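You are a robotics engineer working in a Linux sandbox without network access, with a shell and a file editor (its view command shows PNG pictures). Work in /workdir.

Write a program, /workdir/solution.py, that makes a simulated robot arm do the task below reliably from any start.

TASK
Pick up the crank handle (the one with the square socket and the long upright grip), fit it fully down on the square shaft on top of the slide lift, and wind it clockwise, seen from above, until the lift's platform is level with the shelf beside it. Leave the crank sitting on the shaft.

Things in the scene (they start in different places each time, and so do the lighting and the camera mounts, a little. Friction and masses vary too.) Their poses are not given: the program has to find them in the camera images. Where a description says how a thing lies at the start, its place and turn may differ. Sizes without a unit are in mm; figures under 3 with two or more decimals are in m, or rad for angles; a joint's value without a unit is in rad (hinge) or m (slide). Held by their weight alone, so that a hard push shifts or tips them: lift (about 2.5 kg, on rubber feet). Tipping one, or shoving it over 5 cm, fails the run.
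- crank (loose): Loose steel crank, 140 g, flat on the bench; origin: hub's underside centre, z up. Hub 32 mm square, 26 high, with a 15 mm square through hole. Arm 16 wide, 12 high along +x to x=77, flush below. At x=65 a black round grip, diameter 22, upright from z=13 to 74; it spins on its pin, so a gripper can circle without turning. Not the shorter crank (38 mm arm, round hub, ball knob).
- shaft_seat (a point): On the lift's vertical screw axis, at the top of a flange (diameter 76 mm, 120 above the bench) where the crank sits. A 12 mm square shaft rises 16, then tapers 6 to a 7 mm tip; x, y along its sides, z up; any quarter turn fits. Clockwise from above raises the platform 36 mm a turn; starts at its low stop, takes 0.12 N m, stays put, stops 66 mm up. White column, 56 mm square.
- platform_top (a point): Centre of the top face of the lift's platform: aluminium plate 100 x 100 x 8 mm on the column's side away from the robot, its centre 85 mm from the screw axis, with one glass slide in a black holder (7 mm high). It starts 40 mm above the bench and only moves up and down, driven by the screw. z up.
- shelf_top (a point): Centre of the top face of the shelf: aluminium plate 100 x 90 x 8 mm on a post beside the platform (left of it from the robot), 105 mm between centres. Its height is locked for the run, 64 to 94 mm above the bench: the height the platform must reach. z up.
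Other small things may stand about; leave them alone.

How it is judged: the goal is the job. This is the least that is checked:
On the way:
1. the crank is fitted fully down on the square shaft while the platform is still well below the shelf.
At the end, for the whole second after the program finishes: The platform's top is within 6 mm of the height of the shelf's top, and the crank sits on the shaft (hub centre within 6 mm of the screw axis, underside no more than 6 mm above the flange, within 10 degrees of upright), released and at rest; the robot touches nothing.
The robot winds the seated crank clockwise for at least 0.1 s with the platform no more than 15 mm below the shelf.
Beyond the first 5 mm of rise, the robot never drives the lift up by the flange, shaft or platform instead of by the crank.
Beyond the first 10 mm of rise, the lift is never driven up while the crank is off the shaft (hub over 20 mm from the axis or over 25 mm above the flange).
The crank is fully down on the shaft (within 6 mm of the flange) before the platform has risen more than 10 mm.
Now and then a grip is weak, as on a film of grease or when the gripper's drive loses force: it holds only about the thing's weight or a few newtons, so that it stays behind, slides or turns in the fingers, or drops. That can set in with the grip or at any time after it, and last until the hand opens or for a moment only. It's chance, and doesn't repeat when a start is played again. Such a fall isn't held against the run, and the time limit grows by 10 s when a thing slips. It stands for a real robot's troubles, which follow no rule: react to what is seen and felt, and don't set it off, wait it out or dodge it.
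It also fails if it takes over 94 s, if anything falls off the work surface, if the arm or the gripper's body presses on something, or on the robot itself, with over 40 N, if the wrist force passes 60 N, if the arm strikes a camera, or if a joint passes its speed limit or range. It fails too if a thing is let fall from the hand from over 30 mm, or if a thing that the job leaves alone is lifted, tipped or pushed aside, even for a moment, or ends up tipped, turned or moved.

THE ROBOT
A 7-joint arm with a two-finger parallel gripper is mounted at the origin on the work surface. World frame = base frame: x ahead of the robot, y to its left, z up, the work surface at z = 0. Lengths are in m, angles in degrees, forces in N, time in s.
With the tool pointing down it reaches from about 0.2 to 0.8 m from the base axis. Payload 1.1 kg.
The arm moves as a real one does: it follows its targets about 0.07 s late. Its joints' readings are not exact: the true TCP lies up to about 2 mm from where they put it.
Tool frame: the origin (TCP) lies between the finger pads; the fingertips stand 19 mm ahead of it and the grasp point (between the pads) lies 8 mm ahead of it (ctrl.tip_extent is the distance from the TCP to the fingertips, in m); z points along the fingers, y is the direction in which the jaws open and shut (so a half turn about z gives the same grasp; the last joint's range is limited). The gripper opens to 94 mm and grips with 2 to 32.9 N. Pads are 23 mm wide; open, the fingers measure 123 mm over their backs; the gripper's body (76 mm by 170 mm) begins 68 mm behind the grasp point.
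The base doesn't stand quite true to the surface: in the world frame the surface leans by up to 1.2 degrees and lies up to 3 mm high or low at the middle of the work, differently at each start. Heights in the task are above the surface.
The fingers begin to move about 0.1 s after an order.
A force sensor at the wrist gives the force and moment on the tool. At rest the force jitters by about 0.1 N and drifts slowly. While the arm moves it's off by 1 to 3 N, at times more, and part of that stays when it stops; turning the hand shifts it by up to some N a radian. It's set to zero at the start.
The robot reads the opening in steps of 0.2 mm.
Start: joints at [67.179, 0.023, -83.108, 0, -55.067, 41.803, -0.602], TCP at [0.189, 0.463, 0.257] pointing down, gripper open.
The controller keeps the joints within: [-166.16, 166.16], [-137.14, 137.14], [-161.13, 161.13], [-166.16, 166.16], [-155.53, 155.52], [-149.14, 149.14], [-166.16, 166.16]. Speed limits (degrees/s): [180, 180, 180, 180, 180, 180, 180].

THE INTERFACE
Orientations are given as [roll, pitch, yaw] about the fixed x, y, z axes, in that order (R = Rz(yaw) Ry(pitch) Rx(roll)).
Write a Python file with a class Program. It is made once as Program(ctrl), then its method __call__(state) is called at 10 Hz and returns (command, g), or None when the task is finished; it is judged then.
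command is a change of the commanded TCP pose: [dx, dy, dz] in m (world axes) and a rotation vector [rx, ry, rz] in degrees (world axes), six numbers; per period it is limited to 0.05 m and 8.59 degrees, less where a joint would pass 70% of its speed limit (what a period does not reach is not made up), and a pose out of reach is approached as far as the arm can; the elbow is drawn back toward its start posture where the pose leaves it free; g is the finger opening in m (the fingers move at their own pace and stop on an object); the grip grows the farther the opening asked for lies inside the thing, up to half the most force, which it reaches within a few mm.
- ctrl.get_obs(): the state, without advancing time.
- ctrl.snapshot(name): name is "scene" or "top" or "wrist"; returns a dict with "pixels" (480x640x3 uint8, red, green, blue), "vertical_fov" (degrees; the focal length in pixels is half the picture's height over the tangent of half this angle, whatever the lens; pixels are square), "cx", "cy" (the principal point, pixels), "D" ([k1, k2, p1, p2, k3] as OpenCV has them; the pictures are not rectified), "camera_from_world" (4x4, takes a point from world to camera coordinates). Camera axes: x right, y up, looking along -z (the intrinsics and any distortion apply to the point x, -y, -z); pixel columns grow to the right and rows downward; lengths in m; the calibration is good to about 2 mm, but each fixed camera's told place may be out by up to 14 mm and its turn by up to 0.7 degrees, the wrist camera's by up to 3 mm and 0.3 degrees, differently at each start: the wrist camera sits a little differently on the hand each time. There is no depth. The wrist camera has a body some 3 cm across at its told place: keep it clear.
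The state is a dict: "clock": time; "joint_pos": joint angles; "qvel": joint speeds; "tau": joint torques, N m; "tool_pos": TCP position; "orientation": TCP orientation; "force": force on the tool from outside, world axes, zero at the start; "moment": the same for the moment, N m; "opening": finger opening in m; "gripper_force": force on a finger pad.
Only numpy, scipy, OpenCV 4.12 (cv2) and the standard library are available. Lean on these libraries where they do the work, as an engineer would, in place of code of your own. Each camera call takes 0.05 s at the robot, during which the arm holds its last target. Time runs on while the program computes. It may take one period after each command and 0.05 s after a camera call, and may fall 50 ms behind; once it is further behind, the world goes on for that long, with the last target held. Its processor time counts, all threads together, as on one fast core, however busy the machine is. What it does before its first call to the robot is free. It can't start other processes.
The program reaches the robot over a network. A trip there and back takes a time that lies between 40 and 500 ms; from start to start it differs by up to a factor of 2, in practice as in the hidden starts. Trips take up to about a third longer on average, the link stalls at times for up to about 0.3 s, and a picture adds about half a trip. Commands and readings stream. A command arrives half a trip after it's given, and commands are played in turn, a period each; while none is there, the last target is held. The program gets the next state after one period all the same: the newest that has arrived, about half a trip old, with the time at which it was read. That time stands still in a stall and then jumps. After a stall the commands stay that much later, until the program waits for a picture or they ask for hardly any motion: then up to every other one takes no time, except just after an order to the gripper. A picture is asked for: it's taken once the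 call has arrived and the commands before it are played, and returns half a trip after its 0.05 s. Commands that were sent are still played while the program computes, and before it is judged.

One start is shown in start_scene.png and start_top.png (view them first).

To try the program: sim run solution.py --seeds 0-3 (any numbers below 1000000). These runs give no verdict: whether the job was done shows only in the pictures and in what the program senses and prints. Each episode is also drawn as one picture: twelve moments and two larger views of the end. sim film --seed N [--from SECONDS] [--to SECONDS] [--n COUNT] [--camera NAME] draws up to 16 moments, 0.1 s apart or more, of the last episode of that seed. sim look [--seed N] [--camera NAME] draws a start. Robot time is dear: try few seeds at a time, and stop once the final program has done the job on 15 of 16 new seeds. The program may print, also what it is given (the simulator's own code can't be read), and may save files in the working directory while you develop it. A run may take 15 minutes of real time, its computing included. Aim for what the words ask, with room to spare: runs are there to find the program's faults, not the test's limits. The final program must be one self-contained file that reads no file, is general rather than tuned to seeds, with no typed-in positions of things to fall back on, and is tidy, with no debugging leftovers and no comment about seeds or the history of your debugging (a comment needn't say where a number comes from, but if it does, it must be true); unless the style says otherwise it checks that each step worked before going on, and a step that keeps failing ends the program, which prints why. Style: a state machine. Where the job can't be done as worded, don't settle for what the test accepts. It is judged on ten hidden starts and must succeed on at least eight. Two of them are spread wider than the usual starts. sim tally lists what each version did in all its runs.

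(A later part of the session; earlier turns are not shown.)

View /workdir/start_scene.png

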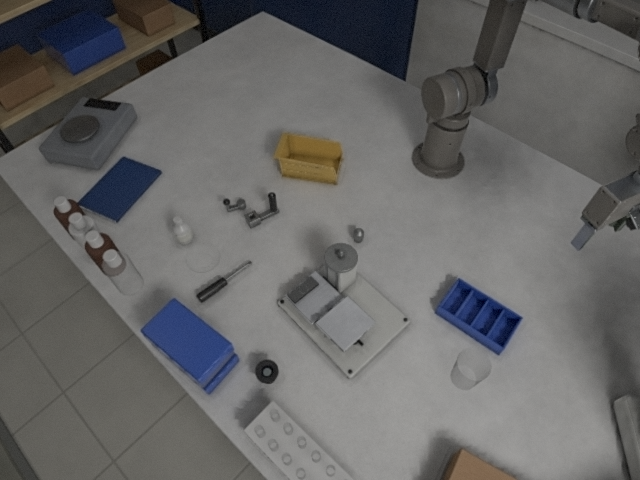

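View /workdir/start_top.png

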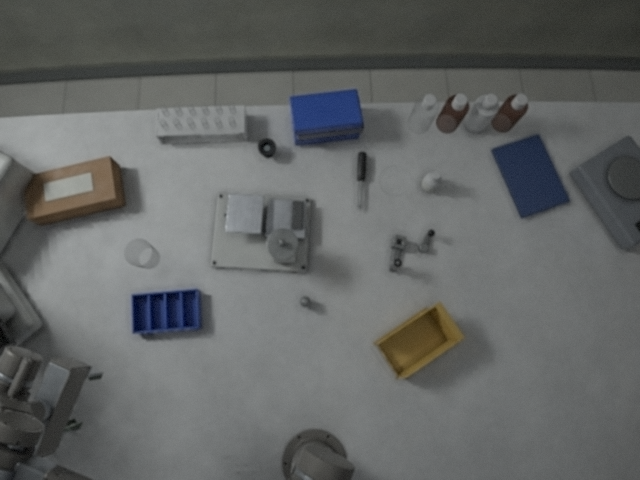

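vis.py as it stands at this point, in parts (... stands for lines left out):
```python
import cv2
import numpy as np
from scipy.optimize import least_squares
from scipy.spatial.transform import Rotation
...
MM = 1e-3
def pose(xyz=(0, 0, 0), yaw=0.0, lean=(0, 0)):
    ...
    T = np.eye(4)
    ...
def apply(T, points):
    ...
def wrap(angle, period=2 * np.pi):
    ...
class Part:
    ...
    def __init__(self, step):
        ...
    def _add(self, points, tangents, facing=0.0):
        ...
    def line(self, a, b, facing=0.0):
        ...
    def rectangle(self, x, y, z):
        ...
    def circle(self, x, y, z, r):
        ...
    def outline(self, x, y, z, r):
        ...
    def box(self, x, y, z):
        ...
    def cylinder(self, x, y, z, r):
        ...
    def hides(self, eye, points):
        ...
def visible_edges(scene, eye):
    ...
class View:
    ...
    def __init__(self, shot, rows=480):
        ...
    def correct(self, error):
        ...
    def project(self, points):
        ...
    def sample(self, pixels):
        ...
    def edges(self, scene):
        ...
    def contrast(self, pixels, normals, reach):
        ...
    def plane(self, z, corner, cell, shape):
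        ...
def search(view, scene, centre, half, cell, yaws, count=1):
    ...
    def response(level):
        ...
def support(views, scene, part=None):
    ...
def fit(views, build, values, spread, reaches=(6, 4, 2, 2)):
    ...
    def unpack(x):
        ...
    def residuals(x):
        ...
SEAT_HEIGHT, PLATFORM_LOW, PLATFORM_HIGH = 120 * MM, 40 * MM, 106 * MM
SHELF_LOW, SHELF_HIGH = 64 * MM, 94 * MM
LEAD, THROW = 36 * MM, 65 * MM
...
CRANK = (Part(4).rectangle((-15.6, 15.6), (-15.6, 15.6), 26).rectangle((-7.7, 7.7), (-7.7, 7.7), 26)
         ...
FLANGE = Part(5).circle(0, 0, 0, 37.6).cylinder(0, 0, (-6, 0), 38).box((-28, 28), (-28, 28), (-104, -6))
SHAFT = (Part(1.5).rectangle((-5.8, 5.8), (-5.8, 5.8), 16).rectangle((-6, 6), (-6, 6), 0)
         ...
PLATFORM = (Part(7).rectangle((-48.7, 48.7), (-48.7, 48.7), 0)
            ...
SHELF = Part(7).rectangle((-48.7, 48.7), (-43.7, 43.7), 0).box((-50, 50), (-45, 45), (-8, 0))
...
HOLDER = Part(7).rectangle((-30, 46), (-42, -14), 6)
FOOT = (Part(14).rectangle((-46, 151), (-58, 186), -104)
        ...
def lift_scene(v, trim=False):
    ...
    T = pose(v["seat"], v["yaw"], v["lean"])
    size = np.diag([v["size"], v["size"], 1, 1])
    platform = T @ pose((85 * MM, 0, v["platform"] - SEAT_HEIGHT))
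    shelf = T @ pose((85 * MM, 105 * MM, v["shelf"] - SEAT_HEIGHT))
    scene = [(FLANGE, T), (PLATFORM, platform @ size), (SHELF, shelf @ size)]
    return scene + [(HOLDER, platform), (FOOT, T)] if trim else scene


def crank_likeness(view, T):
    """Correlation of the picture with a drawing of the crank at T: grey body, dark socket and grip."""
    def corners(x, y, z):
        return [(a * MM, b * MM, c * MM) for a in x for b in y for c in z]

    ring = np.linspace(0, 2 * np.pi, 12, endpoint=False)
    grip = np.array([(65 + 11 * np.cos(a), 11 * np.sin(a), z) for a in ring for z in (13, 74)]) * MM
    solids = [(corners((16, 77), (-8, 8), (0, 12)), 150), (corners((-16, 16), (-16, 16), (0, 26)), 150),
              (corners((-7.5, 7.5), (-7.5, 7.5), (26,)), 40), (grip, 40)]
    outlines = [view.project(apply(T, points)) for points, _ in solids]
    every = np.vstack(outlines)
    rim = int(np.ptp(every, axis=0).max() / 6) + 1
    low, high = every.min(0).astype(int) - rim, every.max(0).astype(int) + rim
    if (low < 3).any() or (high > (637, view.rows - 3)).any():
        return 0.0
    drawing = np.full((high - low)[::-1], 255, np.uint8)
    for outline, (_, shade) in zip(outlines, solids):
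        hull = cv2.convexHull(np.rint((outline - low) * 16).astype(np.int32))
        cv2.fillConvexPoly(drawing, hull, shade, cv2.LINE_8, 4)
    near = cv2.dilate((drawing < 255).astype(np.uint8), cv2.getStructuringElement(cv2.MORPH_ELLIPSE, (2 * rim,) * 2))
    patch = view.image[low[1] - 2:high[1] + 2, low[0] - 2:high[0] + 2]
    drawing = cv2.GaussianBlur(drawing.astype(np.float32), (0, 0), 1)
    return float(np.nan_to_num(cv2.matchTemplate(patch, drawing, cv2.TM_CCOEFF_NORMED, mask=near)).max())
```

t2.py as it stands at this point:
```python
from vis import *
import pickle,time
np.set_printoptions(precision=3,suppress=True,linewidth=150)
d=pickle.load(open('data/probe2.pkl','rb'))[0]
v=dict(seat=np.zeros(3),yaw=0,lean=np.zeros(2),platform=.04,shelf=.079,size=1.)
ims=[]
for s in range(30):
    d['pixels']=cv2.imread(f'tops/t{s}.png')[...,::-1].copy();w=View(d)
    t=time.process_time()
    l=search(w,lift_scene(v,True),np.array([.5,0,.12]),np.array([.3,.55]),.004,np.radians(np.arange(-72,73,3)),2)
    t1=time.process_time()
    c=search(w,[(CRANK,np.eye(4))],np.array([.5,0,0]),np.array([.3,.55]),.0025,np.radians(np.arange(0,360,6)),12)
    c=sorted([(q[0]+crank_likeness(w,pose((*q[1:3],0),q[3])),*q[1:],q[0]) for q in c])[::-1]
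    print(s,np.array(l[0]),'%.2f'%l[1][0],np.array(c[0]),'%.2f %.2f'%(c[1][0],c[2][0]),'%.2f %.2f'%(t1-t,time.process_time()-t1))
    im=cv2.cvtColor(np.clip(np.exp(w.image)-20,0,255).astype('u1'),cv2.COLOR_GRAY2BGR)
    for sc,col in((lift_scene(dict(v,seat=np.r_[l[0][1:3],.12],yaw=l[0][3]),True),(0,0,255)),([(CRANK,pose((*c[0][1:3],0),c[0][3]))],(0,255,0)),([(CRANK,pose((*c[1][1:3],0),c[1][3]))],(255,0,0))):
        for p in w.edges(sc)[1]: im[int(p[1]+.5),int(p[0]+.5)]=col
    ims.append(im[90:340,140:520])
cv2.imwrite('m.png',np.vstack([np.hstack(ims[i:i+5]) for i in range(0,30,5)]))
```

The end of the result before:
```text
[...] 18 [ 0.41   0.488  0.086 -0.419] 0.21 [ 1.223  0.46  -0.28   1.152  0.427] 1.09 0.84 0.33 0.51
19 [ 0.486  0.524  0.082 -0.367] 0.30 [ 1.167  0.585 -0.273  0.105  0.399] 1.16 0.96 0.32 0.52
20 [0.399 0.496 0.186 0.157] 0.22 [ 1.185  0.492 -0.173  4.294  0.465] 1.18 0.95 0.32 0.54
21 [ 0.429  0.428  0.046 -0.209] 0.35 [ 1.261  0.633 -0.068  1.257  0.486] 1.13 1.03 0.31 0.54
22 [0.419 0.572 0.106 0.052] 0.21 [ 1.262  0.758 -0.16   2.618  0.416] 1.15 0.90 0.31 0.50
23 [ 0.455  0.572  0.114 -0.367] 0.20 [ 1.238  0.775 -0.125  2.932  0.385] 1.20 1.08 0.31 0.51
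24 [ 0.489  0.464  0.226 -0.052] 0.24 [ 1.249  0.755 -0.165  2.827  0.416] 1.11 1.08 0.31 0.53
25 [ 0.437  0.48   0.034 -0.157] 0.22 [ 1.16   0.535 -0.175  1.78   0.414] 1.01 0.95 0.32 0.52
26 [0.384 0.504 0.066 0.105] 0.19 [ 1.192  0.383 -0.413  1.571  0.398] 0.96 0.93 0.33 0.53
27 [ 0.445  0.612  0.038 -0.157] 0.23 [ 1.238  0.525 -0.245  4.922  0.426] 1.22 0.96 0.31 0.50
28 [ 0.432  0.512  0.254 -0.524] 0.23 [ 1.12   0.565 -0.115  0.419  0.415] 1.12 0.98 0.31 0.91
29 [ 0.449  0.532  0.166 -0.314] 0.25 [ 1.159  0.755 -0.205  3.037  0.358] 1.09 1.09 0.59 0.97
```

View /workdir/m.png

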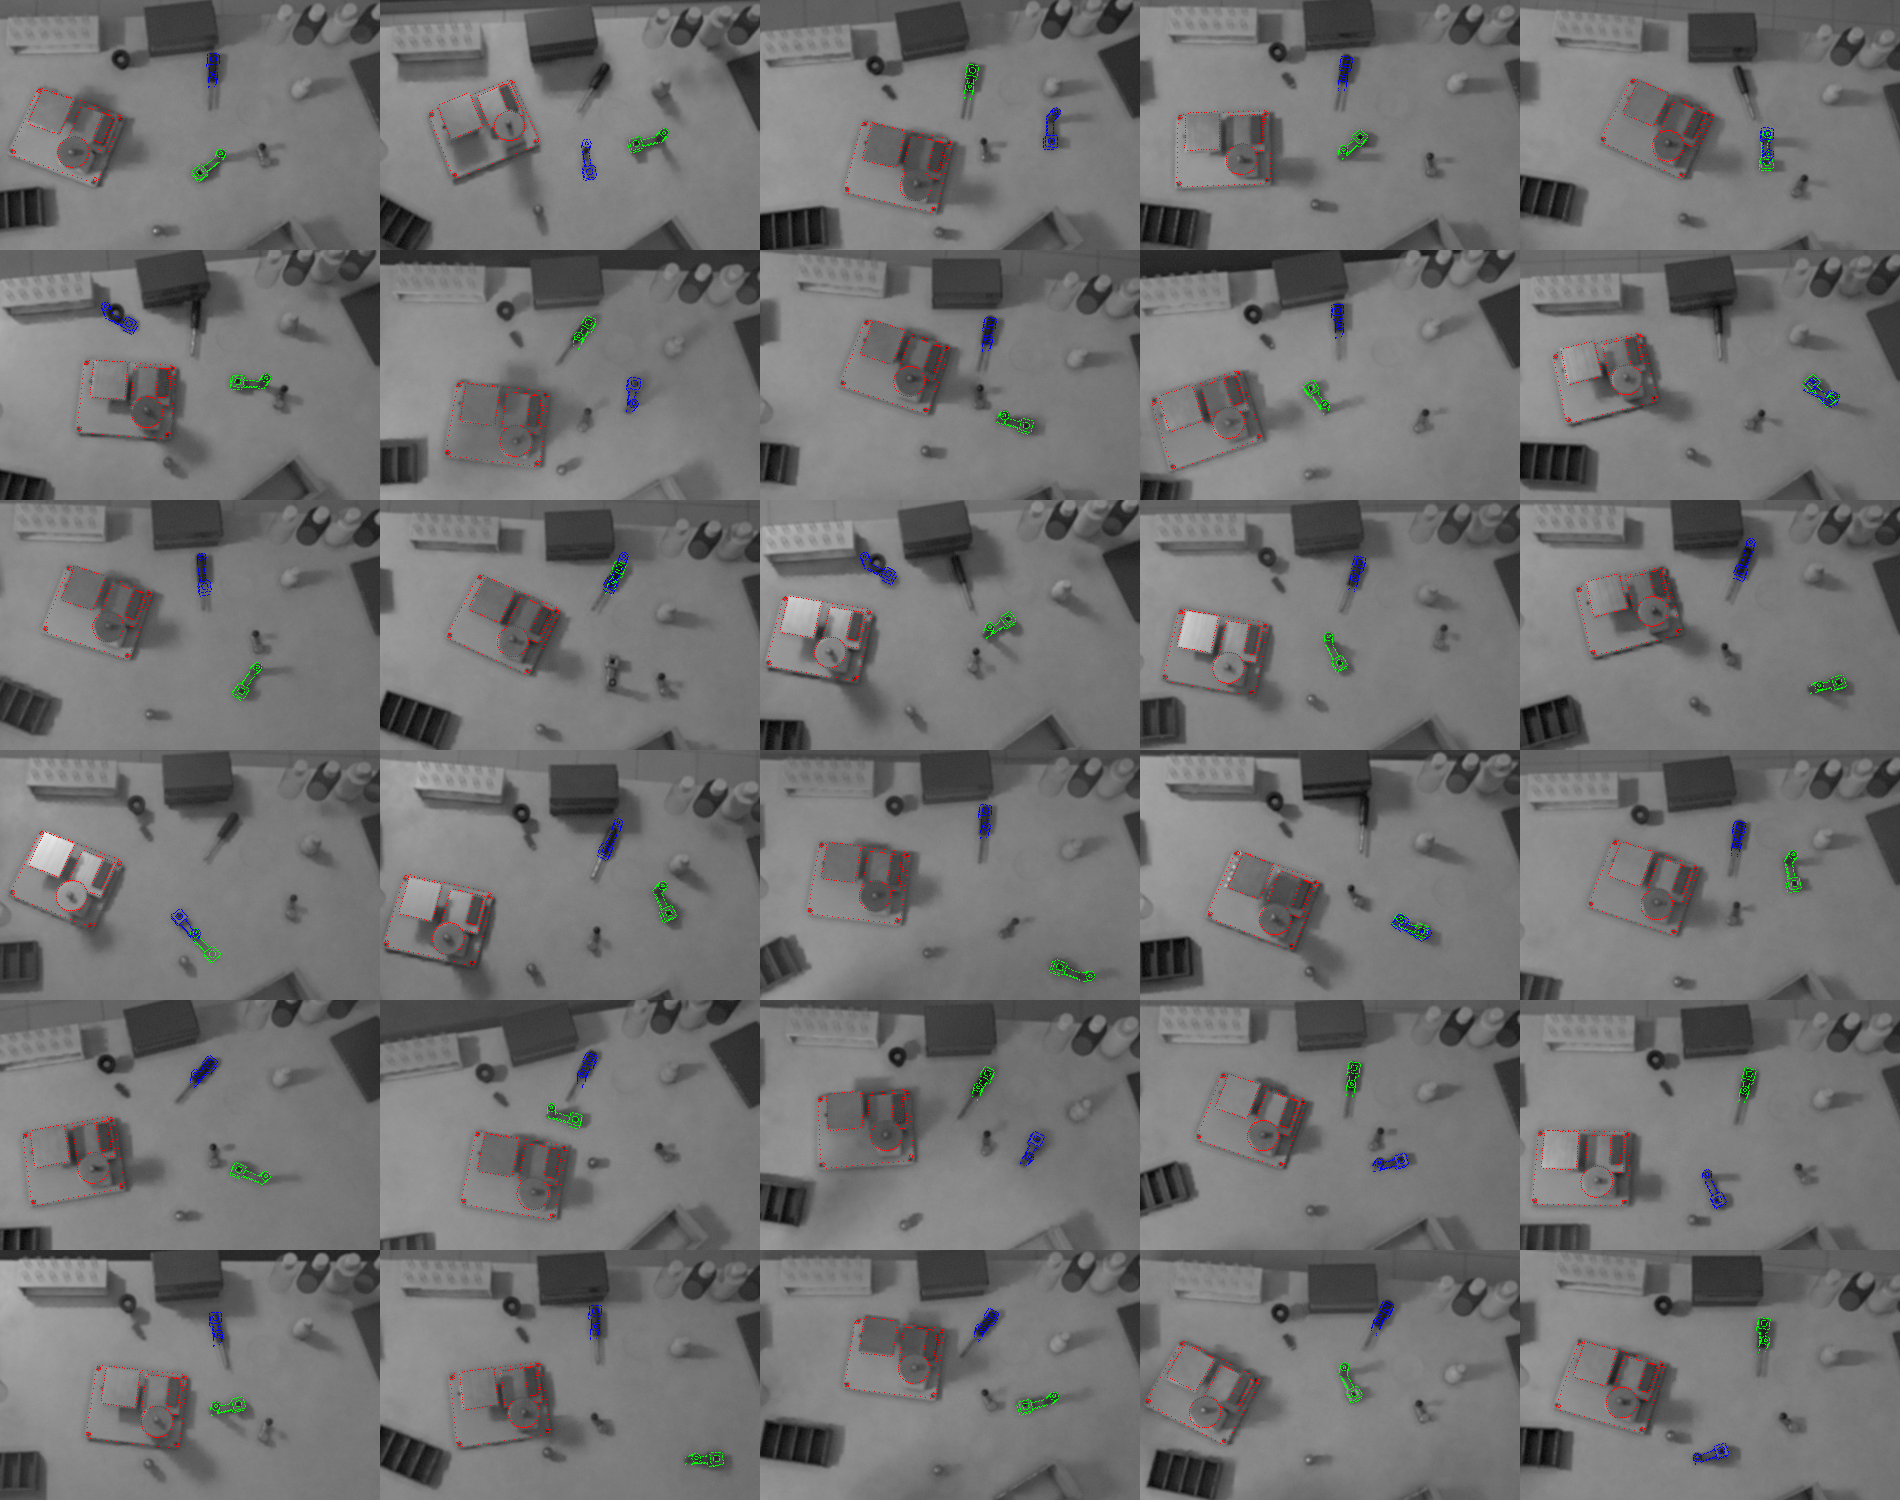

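```bash
cd /workdir; python3 - <<'E'
s=open('vis.py').read()
s=s[:s.index('def crank_likeness')]
s+='''def crank_marks(view, T):
    """How clearly the crank's marks show near pose T: a dark socket in a lighter hub, a bright pin in a dark grip."""
    ring = np.array([(1, 0, 0), (0, 1, 0), (-1, 0, 0), (0, -1, 0)])
    shifts = np.mgrid[-5:5.1, -5:5.1, :1].reshape(3, -1, 1).transpose(1, 2, 0)
    marks = []
    for centre, radius, sign in (((0, 0, 26), 11.5, 1), ((65, 0, 74), 8, -1)):
        points = (centre + np.vstack([np.zeros(3), radius * ring]) + shifts) * MM
        shades = view.sample(view.project(apply(T, points.reshape(-1, 3))).reshape(-1, 5, 2))
        marks.append(np.clip((sign * (shades[:, 1:] - shades[:, :1])).min(1).max(), 0, 0.25))
    return float(sum(marks))
'''
open('vis.py','w').write(s)
s=open('t2.py').read()
s=s.replace("crank_likeness","crank_marks").replace(",6)),12)",",6)),20)")
open('t2.py','w').write(s)
E
python3 t2.py
```

View /workdir/m.png

```text
0 [ 0.373  0.536  0.234 -0.367] 0.21 [ 0.946  0.49  -0.073  5.341  0.446] 0.51 0.49 0.59 0.51
1 [0.455 0.596 0.098 0.367] 0.26 [ 0.722  0.56  -0.223  4.922  0.472] 0.54 0.49 0.30 0.39
2 [ 0.5    0.448  0.038 -0.262] 0.30 [ 0.727  0.562 -0.315  6.178  0.339] 0.55 0.54 0.31 0.38
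3 [0.45  0.516 0.166 0.   ] 0.21 [ 0.92   0.583 -0.13   2.304  0.446] 0.57 0.54 0.30 0.39
4 [ 0.418  0.544  0.054 -0.471] 0.24 [ 0.799  0.51  -0.195  0.     0.404] 0.61 0.52 0.32 0.39
5 [ 0.423  0.504  0.058 -0.105] 0.22 [ 0.722  0.595 -0.178  4.608  0.388] 0.42 0.38 0.30 0.47
6 [ 0.324  0.436  0.086 -0.157] 0.21 [ 0.816  0.588 -0.22   2.932  0.321] 0.53 0.47 0.34 0.41
7 [ 0.483  0.58   0.05  -0.367] 0.24 [ 0.878  0.475 -0.243  1.257  0.489] 0.54 0.47 0.31 0.41
8 [0.414 0.484 0.198 0.314] 0.26 [ 0.881  0.585 -0.003  3.665  0.408] 0.57 0.46 0.30 0.40
9 [0.46  0.588 0.154 0.209] 0.18 [ 0.97   0.588 -0.32   3.77   0.485] 0.58 0.46 0.30 0.40
10 [ 0.45   0.596  0.15  -0.367] 0.22 [ 0.758  0.438 -0.175  5.655  0.37 ] 0.45 0.40 0.31 0.41
11 [ 0.503  0.556  0.09  -0.471] 0.27 [ 0.636  0.508 -0.18   2.618  0.351] 0.58 0.49 0.31 0.40
12 [ 0.529  0.536  0.242 -0.209] 0.27 [ 0.872  0.627 -0.208  2.094  0.451] 0.59 0.56 0.31 0.40
13 [ 0.586  0.496  0.198 -0.209] 0.28 [ 0.813  0.515 -0.073  0.419  0.472] 0.59 0.48 0.32 0.42
14 [0.405 0.632 0.09  0.209] 0.21 [ 0.837  0.453 -0.375  1.78   0.375] 0.55 0.55 0.31 0.39
15 [ 0.573  0.552  0.238 -0.419] 0.28 [ 0.853  0.508 -0.02   3.77   0.398] 0.58 0.57 0.30 0.40
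16 [ 0.566  0.448  0.246 -0.262] 0.24 [ 0.984  0.505 -0.303  0.314  0.516] 0.65 0.55 0.31 0.41
17 [ 0.421  0.548  0.134 -0.157] 0.20 [ 0.918  0.365 -0.318  4.294  0.475] 0.51 0.47 0.32 0.43
18 [ 0.41   0.488  0.086 -0.419] 0.21 [ 0.817  0.46  -0.28   1.152  0.427] 0.70 0.59 0.32 0.44
19 [ 0.486  0.524  0.082 -0.367] 0.30 [ 0.772  0.585 -0.273  0.105  0.399] 0.53 0.50 0.32 0.43
20 [0.399 0.496 0.186 0.157] 0.22 [ 0.933  0.492 -0.173  4.294  0.465] 0.54 0.46 0.32 0.43
21 [ 0.429  0.428  0.046 -0.209] 0.35 [ 0.802  0.633 -0.068  1.257  0.486] 0.66 0.56 0.38 0.51
22 [0.419 0.572 0.106 0.052] 0.21 [ 0.872  0.57  -0.278  2.618  0.372] 0.62 0.50 0.31 0.41
23 [ 0.455  0.572  0.114 -0.367] 0.20 [ 0.918  0.515 -0.233  1.78   0.434] 0.70 0.56 0.31 0.41
24 [ 0.489  0.464  0.226 -0.052] 0.24 [ 0.911  0.42  -0.065  0.419  0.411] 0.57 0.52 0.32 0.45
25 [ 0.437  0.48   0.034 -0.157] 0.22 [ 0.791  0.535 -0.175  1.78   0.414] 0.49 0.45 0.59 0.83
26 [0.384 0.504 0.066 0.105] 0.19 [ 0.818  0.383 -0.413  1.571  0.398] 0.54 0.47 0.61 0.66
27 [ 0.445  0.612  0.038 -0.157] 0.23 [ 0.926  0.525 -0.245  4.922  0.426] 0.44 0.44 0.30 0.39
28 [ 0.432  0.512  0.254 -0.524] 0.23 [ 0.874  0.565 -0.115  0.419  0.415] 0.54 0.53 0.32 0.40
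29 [ 0.449  0.532  0.166 -0.314] 0.25 [ 0.921  0.417 -0.073  1.885  0.478] 0.65 0.59 0.31 0.40
```

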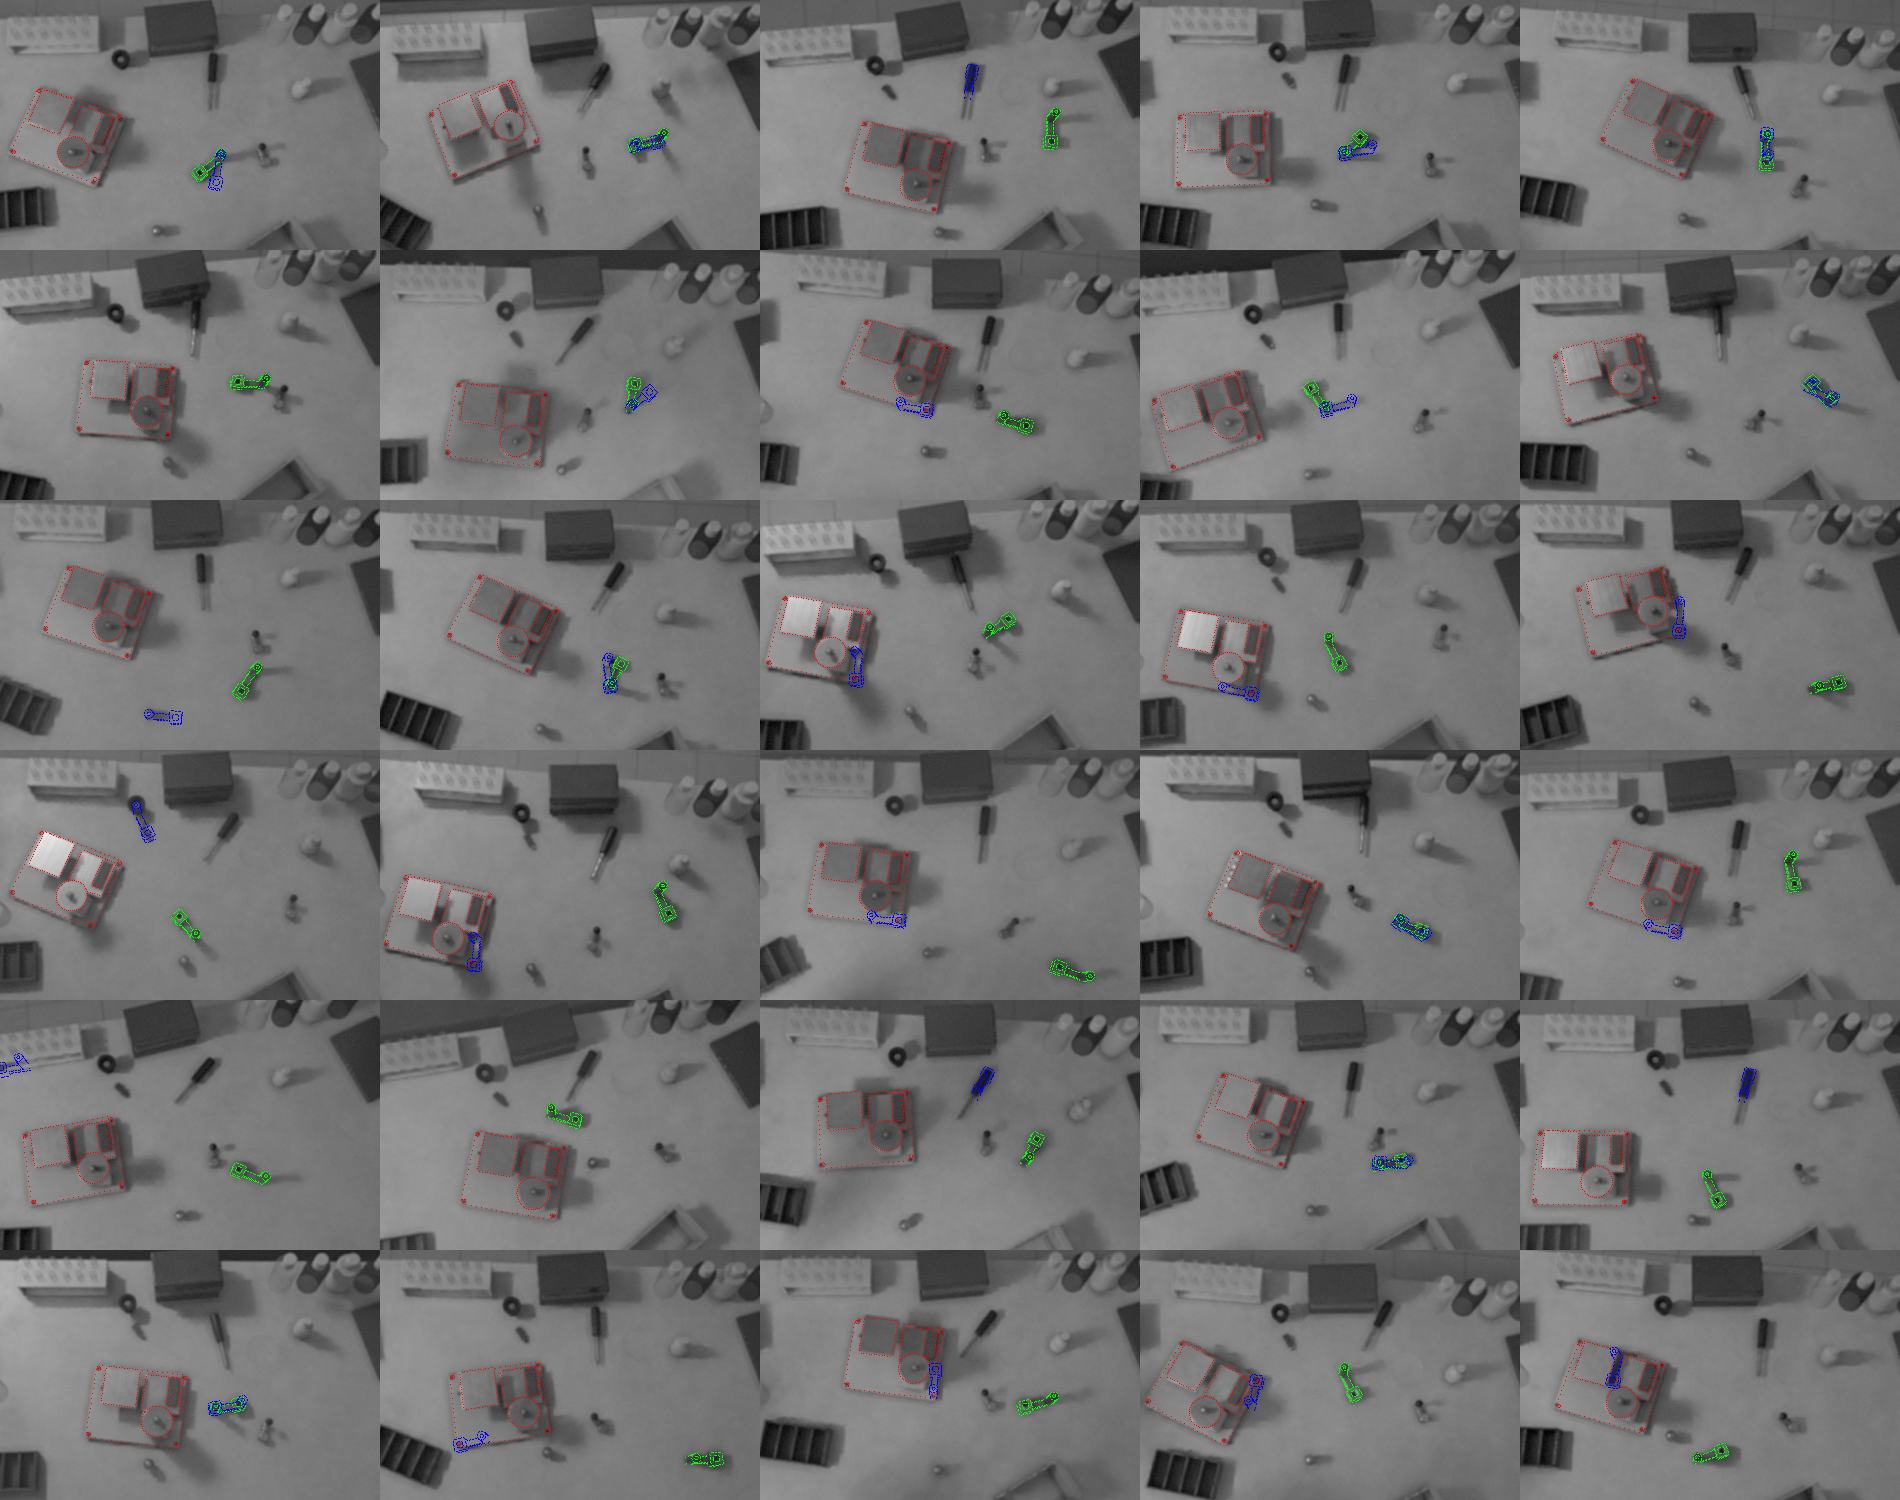

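```bash
cd /workdir; cat > ctl.py <<'E'


def level(xy, z):
    return np.array([xy[0], xy[1], z])


def direction(angle):
    return np.array([np.cos(angle), np.sin(angle), 0.0])


def crank_pose(v):
    return pose(v["hub"], v["turn"], v["tilt"])


def crank_scene(v):
    return [(CRANK, crank_pose(v))]


def spot_lift(view):
    """Likely places of the lift in a fixed camera's picture, best first, as (seat, yaw)."""
    scene = lift_scene(dict(UNKNOWN_LIFT), trim=True)
    found = search(view, scene, level(REACH_CENTRE, SEAT_HEIGHT), REACH_HALF, 4 * MM, np.radians(np.arange(-75, 76, 3)), 3)
    return [(level((x, y), SEAT_HEIGHT), yaw) for _, x, y, yaw in found]


def spot_crank(view):
    """Likely places of the crank in a fixed camera's picture, best first, as (hub, turn)."""
    found = search(view, [(CRANK, np.eye(4))], level(REACH_CENTRE, 0), REACH_HALF, 2.5 * MM, ALL_ROUND, 20)
    found.sort(key=lambda c: -c[0] - crank_marks(view, pose((c[1], c[2], 0), c[3])))
    return [(level((x, y), 0), turn) for _, x, y, turn in found[:3]]


def locate_lift(view, v):
    """Bring the lift's place and yaw to within a few mm, from one wrist picture."""
    scene = lift_scene(dict(v, seat=np.zeros(3), yaw=0.0, lean=np.zeros(2)), trim=True)
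    scene = [(part, T) for part, T in scene if part is not SHELF]
    (score, x, y, yaw), = search(view, scene, v["seat"], (0.045, 0.045), 1.5 * MM,
                                 v["yaw"] + np.radians(np.arange(-9, 9.1, 1)))
    return dict(v, seat=level((x, y), v["seat"][2]), yaw=yaw), score


def scan(views, build, v, name, options, part):
    """v with the named value set to the option that lays the part best on the pictures."""
    marks = [support(views, build(dict(v, **{name: option})), part) for option in options]
    return dict(v, **{name: options[np.argmax(np.convolve(marks, (1, 2, 1), "same"))]})


def shaft_scene(v):
    return [(SHAFT, pose(v["seat"], v["shaft"], v["lean"]))]


def measure_lift(views, v):
    """The lift's pose, the shelf's height, the shaft's turn and the wrist camera's mount, from several pictures."""
    spread = dict(seat=[4 * MM] * 3, yaw=0.03, lean=[0.008] * 2, mount=[1.5 * MM] * 3 + [0.002] * 3)
    v = fit(views, lambda v: lift_scene(v)[:2], v, spread, (12, 8, 4))
    v = scan(views, lift_scene, v, "shelf", np.arange(SHELF_LOW - 5 * MM, SHELF_HIGH + 5 * MM, MM), SHELF)
    v = fit(views, lift_scene, v, dict(spread, shelf=4 * MM, size=0.005), (4, 3, 2))
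    v = scan(views[-1:], shaft_scene, v, "shaft", v["yaw"] + np.radians(np.arange(-51, 52, 3)), SHAFT)
    return fit(views, shaft_scene, v, dict(shaft=0.1), (2, 2))


def locate_crank(view, v, centre, half):
    """Bring the crank's place and turn to within a few mm, from one wrist picture."""
    found = search(view, [(CRANK, np.eye(4))], centre, (half, half), 1.2 * MM, ALL_ROUND, 3)
    options = [fit([view], crank_scene, dict(v, hub=level((x, y), centre[2]), turn=turn),
                   dict(hub=[2 * MM] * 3, turn=0.05), (5, 3)) for _, x, y, turn in found]
    marks = [crank_match([view], option) for option in options]
    return options[np.argmax(marks)], max(marks)


def crank_match(views, v):
    return support(views, crank_scene(v)) + min(crank_marks(view, crank_pose(v)) for view in views)


# ---------------------------------------------------------------- the robot

PERIOD = 0.1
WRIST_ROWS = 290                      # below this row the wrist camera sees only the hand
WRIST_RANGE = np.radians(160)         # of the last joint, with a margin
TRAVEL = 0.19                         # TCP height that clears the lift, with or without the crank in the hand
HUB_GRASP, GRIP_GRASP = 26 * MM, 54 * MM   # TCP above the crank's underside
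HUB_WIDTH, GRIP_WIDTH = 32 * MM, 22 * MM
SQUEEZE = 10 * MM
PLAY = np.radians(17)                 # free turn of a centred 15 mm socket on the 12 mm shaft
WIND_RATE = np.radians(60)
LEVEL_ENOUGH = 2.5 * MM


class Failure(Exception):
    pass


class Program:
    """A state machine. Each state is a generator of commands that returns the next state."""

    def __init__(self, ctrl):
        self.ctrl = ctrl
        self.obs = ctrl.get_obs()
        self.position = np.array(self.obs["tool_pos"])
        self.heading = wrap(np.radians(self.obs["orientation"][2]) + np.pi)
        self.jaws = self.obs["opening"]
        self.lift = dict(UNKNOWN_LIFT)
        self.crank = None
        self.wound = False
        self.tries = Counter()
        self.machine = self.run()

    def __call__(self, state):
        self.obs = state
        return next(self.machine, None)

    def run(self):
        state = self.survey
        try:
            while state:
                self.say(state.__name__)
                state = yield from state()
        except Failure as reason:
            self.say(f"giving up: {reason}")

    def say(self, text):
        print(f"{self.obs['clock']:5.1f} s  {text}")

    def retry(self, reason, state, limit=3):
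        self.tries[reason] += 1
        if self.tries[reason] > limit:
            raise Failure(reason)
        self.say(reason)
        return state

    # ------------------------------------------------------------ motion
    # The tool always points down; its heading is the direction of the side that carries the camera.

    def step(self, position, heading):
        command = np.r_[position - self.position, 0, 0, np.degrees(heading - self.heading)]
        self.position, self.heading = np.array(position), heading
        return command, self.jaws

    def hold(self, periods):
        for _ in range(periods):
            yield self.step(self.position, self.heading)

    def move(self, goal, heading=None, speed=0.3, stop=None):
        """Go straight to goal, easing in and out. Returns False if stop() cut the move short."""
        start, facing = self.position, self.heading
        turn = 0.0 if heading is None else heading - facing
        length = np.linalg.norm(goal - start)
        for share in profile(max(length / speed, abs(turn) / np.radians(80)), 0.4):
            if stop and stop():
                return False
            yield self.step(start + share * (goal - start), facing + share * turn)
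        return True

    def settle(self, stop=None):
        """Wait until the readings show the arm at rest at its target."""
        for _ in range(15):
            if stop and stop():
                return False
            if np.linalg.norm(self.obs["tool_pos"] - self.position) < 2.5 * MM and np.abs(self.obs["qvel"]).max() < 1:
                break
            yield from self.hold(1)
        return True

    def set_jaws(self, opening):
        """Order an opening and wait until the fingers are there or have stopped on something."""
        before, self.jaws = self.obs["opening"], opening
        last = self.obs
        for _ in range(25):
            yield from self.hold(1)
            now = self.obs
            stopped = now["clock"] > last["clock"] and abs(now["opening"] - last["opening"]) < 0.3 * MM
            if abs(now["opening"] - opening) < 1.5 * MM or (stopped and abs(now["opening"] - before) > 2 * MM):
                break
            last = now

    def nearest_heading(self, place, angle, period, margin=0.15):
        """Of angle and its repeats at period, the nearest to the present heading that the wrist allows at place."""
        options = angle + period * np.arange(-8, 9)
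        options = options[np.abs(options - np.arctan2(place[1], place[0])) <= WRIST_RANGE - margin]
        return options[np.argmin(np.abs(options - self.heading))] if len(options) else None

    def picture(self):
        """A wrist picture from rest; the readings that come with it bring the target up to date."""
        yield from self.hold(2)
        view = View(self.ctrl.snapshot("wrist"), WRIST_ROWS)
        view.correct(self.lift["mount"])
        self.obs = self.ctrl.get_obs()
        self.position = np.array(self.obs["tool_pos"])
        self.heading += wrap(np.radians(self.obs["orientation"][2]) + np.pi - self.heading)
        return view

    def look_from(self, eye, heading):
        """Put the wrist camera at eye and take a picture."""
        goal = eye - CAMERA_OUT * direction(heading) - (0, 0, CAMERA_UP)
        yield from self.move(goal, heading)
        return (yield from self.picture())

    def look_at(self, point, height, heading, aside=0.0):
        """A picture with point in the middle of the rows that the hand leaves free."""
        eye = point + 0.09 * (height - point[2]) * direction(heading) + aside * direction(heading + np.pi / 2)
        return (yield from self.look_from(level(eye, height), heading))

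    def look_at_lift(self, eye, quarter):
        """A picture from eye, given in the lift's frame, with the hand turned by quarter turns against the lift."""
        v = self.lift
        heading = v["yaw"] + quarter * np.pi / 2
        azimuth = np.arctan2(v["seat"][1], v["seat"][0])
        heading = np.clip(heading, azimuth - 2.3, azimuth + 2.3)
        return (yield from self.look_from(apply(pose(v["seat"], v["yaw"]), eye), heading))

    def push(self):
        """A function that gives the force on the tool, counted from now."""
        zero = np.array(self.obs["force"])
        return lambda: self.obs["force"] - zero

    def holds(self, width):
        return abs(self.obs["opening"] - width) < 4 * MM

    def rise(self, z, stop=None):
        return (yield from self.move(level(self.position, max(z, self.position[2])), speed=0.2, stop=stop))

    # ------------------------------------------------------------ states

    def survey(self):
        """Find the lift and the crank roughly, from overhead."""
        view = View(self.ctrl.snapshot("top"))
        self.lift_places, self.crank_places = spot_lift(view), spot_crank(view)
        yield from self.hold(1)
        return self.study_lift

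    def study_lift(self):
        """Measure the lift from three sides, which also calibrates the wrist camera's mount."""
        seat, yaw = self.lift_places[0]
        self.lift = dict(UNKNOWN_LIFT, seat=seat, yaw=yaw)
        views = [(yield from self.look_at_lift((0.0, 0.08, 0.265), 1))]
        self.lift, score = locate_lift(views[0], self.lift)
        self.say(f"{score}")
        if score < 0.25:
            self.lift_places.append(self.lift_places.pop(0))
            return self.retry("the lift is not where it seemed to be", self.study_lift, 2)
        views.append((yield from self.look_at_lift(LEVEL_EYE, 0)))
        views.append((yield from self.look_at_lift((0.02, -0.03, 0.19), -1)))
        self.lift = measure_lift(views, self.lift)
        marks = [support(views, lift_scene(self.lift), part) for part in (FLANGE, PLATFORM, SHELF)]
        self.say(f"{self.lift} {marks}")
        if min(marks) < 0.6:
            return self.retry("the lift's edges do not fit the pictures", self.study_lift, 1)
        return self.study_crank

    def bench(self, place):
        """The bench's height at place, from the way the lift stands on it."""
        v = self.lift
        dx, dy = place[:2] - v["seat"][:2]
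        return v["seat"][2] - SEAT_HEIGHT + v["lean"][0] * dy - v["lean"][1] * dx

    def study_crank(self):
        """Measure the crank from two places, the second one nearly above its hub and turned for the grasp."""
        hub, turn = self.crank_places[0]
        middle = hub + 0.03 * direction(turn)
        middle[2] = self.bench(middle)
        yield from self.rise(TRAVEL)
        self.jaws = HUB_WIDTH + 14 * MM
        heading = self.nearest_heading(hub, turn, 2 * np.pi, 0) or self.nearest_heading(hub, turn, np.pi)
        heading = self.heading + np.clip(heading - self.heading, -2, 2)
        aside = 0.06 * np.sign(direction(heading + np.pi / 2) @ -middle)
        views = [(yield from self.look_at(middle + (0, 0, 0.03), TRAVEL + CAMERA_UP, heading, aside))]
        v = dict(hub=hub, turn=turn, tilt=self.lift["lean"], mount=self.lift["mount"])
        v, mark = locate_crank(views[0], v, middle, 0.075)
        self.say(f"{v} {mark}")
        if mark < CRANK_SURE:
            self.crank_places.append(self.crank_places.pop(0))
            return self.retry("the crank is not where it seemed to be", self.study_crank)
        hub, turn = v["hub"], v["turn"]
        heading = self.nearest_heading(hub, turn, 2 * np.pi, 0) or self.nearest_heading(hub, turn, np.pi)
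        views.append((yield from self.look_at(hub + 0.035 * direction(turn) + (0, 0, 0.04), 0.30, heading)))
        self.crank = fit(views, crank_scene, v, dict(hub=[3 * MM] * 3, turn=0.05), (8, 5, 3, 2))
        mark = crank_match(views, self.crank)
        self.say(f"{self.crank} {mark}")
        if mark < CRANK_SURE:
            return self.retry("the crank's edges do not fit the pictures", self.study_crank)
        return self.take_hub

    def take_hub(self):
        hub, turn = self.crank["hub"], self.crank["turn"]
        heading = self.heading + wrap(turn - self.heading, np.pi)
        grasp = hub + (0, 0, HUB_GRASP)
        yield from self.move(grasp + (0, 0, 0.085), heading)
        yield from self.move(grasp + (0, 0, 0.032), speed=0.15)
        yield from self.picture()
        force = self.push()
        blocked = lambda: force()[2] > 8
        if not ((yield from self.move(grasp, speed=0.05, stop=blocked)) and (yield from self.settle(blocked))):
            return self.retry("the fingers met something on the way down to the hub", self.study_crank)
        yield from self.set_jaws(HUB_WIDTH - SQUEEZE)
        if not self.holds(HUB_WIDTH):
            yield from self.set_jaws(HUB_WIDTH + 14 * MM)
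            return self.retry("the fingers missed the hub", self.study_crank)
        yield from self.picture()
        self.held = np.linalg.inv(pose(self.position, self.heading)) @ crank_pose(self.crank)
        self.say(f"held {self.held[:3, 3]}")
        return self.carry

    def carry(self):
        lost = lambda: not self.holds(HUB_WIDTH)
        seat = self.lift["seat"]
        above = seat + (0, 0, HUB_GRASP + 0.03)
        heading = self.nearest_heading(seat, self.lift["shaft"], np.pi / 2, 0.4)
        yield from self.rise(TRAVEL, lost)
        yield from self.picture()
        yield from self.move(level(above, TRAVEL), heading, stop=lost)
        yield from self.move(above, speed=0.1, stop=lost)
        yield from self.picture()
        if lost():
            raise Failure("lost")
        return self.insert

    def insert(self):
        seat = self.lift["seat"]
        goal = seat - self.held[0, 3] * direction(self.heading) - (0, 0, self.held[2, 3] - 0.5 * MM)
        yield from self.move(level(goal, self.position[2]))
        force = self.push()
        blocked = lambda: np.linalg.norm(force()) > 8
        (yield from self.move(goal, speed=0.02, stop=blocked)) and (yield from self.settle(blocked))
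        if self.obs["tool_pos"][2] > goal[2] + 4 * MM:
            raise Failure("blocked")
        self.crank.update(hub=seat, turn=self.heading + np.arctan2(self.held[1, 0], self.held[0, 0]))
        yield from self.set_jaws(HUB_WIDTH + 14 * MM)
        return self.check_seat

    def check_seat(self):
        seat = self.lift["seat"]
        yield from self.rise(seat[2] + 0.11)
        view = yield from self.look_at(seat + 0.035 * direction(self.crank["turn"]) + (0, 0, 0.04),
                                       seat[2] + 0.11 + CAMERA_UP, self.heading)
        v, mark = locate_crank(view, self.crank, seat, 0.015)
        self.say(f"{v} {mark} {v['hub'] - seat}")
        if mark < CRANK_SURE or np.linalg.norm(v["hub"] - seat) > 6 * MM:
            raise Failure("not seated")
        self.crank = v
        return self.check_level if self.wound else self.take_grip

    def check_level(self):
        views = [(yield from self.look_at_lift(LEVEL_EYE, 0))]
        build = lambda v: lift_scene(v) + crank_scene(self.crank)
        v = scan(views, build, self.lift, "platform", np.arange(PLATFORM_LOW - 2 * MM, PLATFORM_HIGH + 2 * MM, MM), PLATFORM)
        v = fit(views, build, v, dict(seat=[1.5 * MM] * 3, platform=4 * MM), (4, 3, 2))
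        self.say(f"{v} {support(views, build(v), PLATFORM)}")
        self.lift["platform"] = v["platform"]
        if abs(v["platform"] - v["shelf"]) > LEVEL_ENOUGH:
            return self.retry("the platform is not level yet", self.take_grip)
        return None

    def take_grip(self):
        grasp = apply(crank_pose(self.crank), (THROW, 0, GRIP_GRASP))
        heading = self.nearest_heading(self.lift["seat"], self.crank["turn"], np.pi, 0.25)
        yield from self.move(level(grasp, self.position[2]), heading)
        force = self.push()
        blocked = lambda: force()[2] > 8
        if not ((yield from self.move(grasp, speed=0.08, stop=blocked)) and (yield from self.settle(blocked))):
            return self.retry("the fingers met something on the way down to the grip", self.check_seat)
        yield from self.set_jaws(GRIP_WIDTH - SQUEEZE)
        if not self.holds(GRIP_WIDTH):
            yield from self.set_jaws(HUB_WIDTH + 14 * MM)
            return self.retry("the fingers missed the grip", self.check_seat)
        return self.wind

    def wind(self):
        v, start = self.lift, self.crank["turn"]
        rise = v["shelf"] - v["platform"]
        sweep = -(2 * np.pi * rise / LEAD + np.sign(rise) * PLAY)
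        axis = pose(v["seat"], lean=v["lean"])
        self.wound = True
        for share in profile(abs(sweep) / WIND_RATE, 0.6):
            if not self.holds(GRIP_WIDTH):
                break
            self.crank["turn"] = start + share * sweep
            yield self.step(apply(axis, THROW * direction(self.crank["turn"]) + (0, 0, GRIP_GRASP)), self.heading)
        yield from self.hold(1)
        yield from self.set_jaws(HUB_WIDTH + 14 * MM)
        return self.check_seat


def profile(cruise, ramp):
    """Shares of a path, one a period, for a move that would take cruise seconds at full speed and ramps in and out."""
    ramp = min(ramp, max(cruise, 2 * PERIOD))
    speed = np.convolve(np.ones(max(1, int(np.ceil(cruise / PERIOD)))), np.ones(round(ramp / PERIOD) + 1))
    return np.cumsum(speed) / speed.sum()


CAMERA_OUT, CAMERA_UP = 79 * MM, 133 * MM
REACH_CENTRE, REACH_HALF = (0.5, 0.0), (0.3, 0.55)
ALL_ROUND = np.radians(np.arange(0, 360, 6))
LEVEL_EYE = (0.072, -0.02, 0.26)
CRANK_SURE = 0.8
UNKNOWN_LIFT = dict(seat=np.zeros(3), yaw=0.0, lean=np.zeros(2), platform=PLATFORM_LOW,
                    shelf=(SHELF_LOW + SHELF_HIGH) / 2, shaft=0.0, size=1.0, mount=np.zeros(6))
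E
cat > devtail.py <<'E'


import pickle as _pk, zlib as _z
np.set_printoptions(precision=4, suppress=True, linewidth=250, legacy='1.25')
_P = Program
class _C:
    def __init__(s, c, log): s.c, s.log = c, log; s.tip_extent = c.tip_extent
    def get_obs(s): return s.c.get_obs()
    def snapshot(s, n):
        d = s.c.snapshot(n); s.log['shots'].append(dict(d, name=n, st=s.c.get_obs())); return d
class Program(_P):
    def __init__(s, ctrl):
        s.log = dict(shots=[], steps=[], notes=[])
        super().__init__(_C(ctrl, s.log))
    def say(s, t):
        s.log['notes'].append((s.obs['clock'], t, len(s.log['shots']), dict(s.lift), dict(s.crank or {}))); super().say(t)
    def __call__(s, st):
        try: r = super().__call__(st)
        except Exception:
            import traceback; print(traceback.format_exc()); r = None
        s.log['steps'].append((st, r, s.position.copy()))
        if r is None or (st['clock'] > 92 and not hasattr(s, 'dumped')):
            s.dumped = 1
            k = '%08x' % _z.crc32(s.log['shots'][0]['camera_from_world'].tobytes())
            _pk.dump(s.log, open(f'data/run_{k[:5]}.pkl', 'wb')); print('log', k[:5])
        return r
E
sed -i '1i from collections import Counter\n' vis.py; cat vis.py ctl.py devtail.py > dev.py; sim run dev.py --seeds 1
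```

```text
seed 1: ran (51.54 s, 1.73 s of it while the program computed)
  peaks (forces smoothed over 0.04 s; joint_speed as a share of its limit): {'wrist_N': 16.62, 'joint_speed': 0.45}
  printed:
      0.0 s  survey
      1.0 s  study_lift
      3.9 s  0.5167768597602844
      8.4 s  {'seat': array([0.6101, 0.0826, 0.1205]), 'yaw': 0.3647356505452471, 'lean': array([-0.0109,  0.0211]), 'platform': 0.04, 'shelf': 0.0742856682587302, 'shaft': 0.3653273548664264, 'size': 1.0046801274563695, 'mount': array([-0.0007, -0.0001, -0.    , -0.0015, -0.0013,  0.0029])} [0.9123809933662415, 0.93765789270401, 0.9069042205810547]
      8.4 s  study_crank
     11.2 s  {'hub': array([ 0.5731, -0.2452,  0.0009]), 'turn': 4.936201453103191, 'tilt': array([-0.0109,  0.0211]), 'mount': array([-0.0007, -0.0001, -0.    , -0.0015, -0.0013,  0.0029])} 1.3135212063789368
     12.6 s  {'hub': array([ 0.5732, -0.2453,  0.0001]), 'turn': 4.938460037420589, 'tilt': array([-0.0109,  0.0211]), 'mount': array([-0.0007, -0.0001, -0.    , -0.0015, -0.0013,  0.0029])} 1.3693119883537292
     12.6 s  take_hub
     16.9 s  held [-0.0005 -0.0001 -0.0263]
     16.9 s  carry
     21.4 s  insert
     24.2 s  check_seat
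     26.0 s  {'hub': array([0.6099, 0.0809, 0.1206]), 'turn': 5.092409821607916, 'tilt': array([-0.0109,  0.0211]), 'mount': array([-0.0007, -0.0001, -0.    , -0.0015, -0.0013,  0.0029])} 1.4478386044502258 [-0.0002 -0.0016  0.0001]
     26.0 s  take_grip
     29.0 s  wind
     36.3 s  check_seat
     38.2 s  {'hub': array([0.6096, 0.0814, 0.1186]), 'turn': 5.873769349716674, 'tilt': array([-0.0109,  0.0211]), 'mount': array([-0.0007, -0.0001, -0.    , -0.0015, -0.0013,  0.0029])} 1.3212934732437134 [-0.0005 -0.0012 -0.0019]
     38.2 s  check_level
     40.5 s  {'seat': array([0.6102, 0.0823, 0.1211]), 'yaw': 0.3647356505452471, 'lean': array([-0.0109,  0.0211]), 'platform': 0.07002452382882121, 'shelf': 0.0742856682587302, 'shaft': 0.3653273548664264, 'size': 1.0046801274563695, 'mount': array([-0.0007, -0.0001, -0.    , -0.0015, -0.0013,  0.0029])} 0.9318962693214417
     40.5 s  the platform is not level yet
     40.5 s  take_grip
     44.1 s  wind
     46.4 s  check_seat
     48.2 s  {'hub': array([0.61  , 0.0822, 0.1205]), 'turn': 5.072014941958993, 'tilt': array([-0.0109,  0.0211]), 'mount': array([-0.0007, -0.0001, -0.    , -0.0015, -0.0013,  0.0029])} 1.4506824016571045 [-0.0002 -0.0004 -0.0001]
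     48.2 s  check_level
     49.9 s  {'seat': array([0.6103, 0.0823, 0.1213]), 'yaw': 0.3647356505452471, 'lean': array([-0.0109,  0.0211]), 'platform': 0.07234239654263971, 'shelf': 0.0742856682587302, 'shaft': 0.3653273548664264, 'size': 1.0046801274563695, 'mount': array([-0.0007, -0.0001, -0.    , -0.0015, -0.0013,  0.0029])} 0.924409031867981
    log dc4df
seed 1 drawn, picture: /workdir/pics/film_17_1.png
1 run
```

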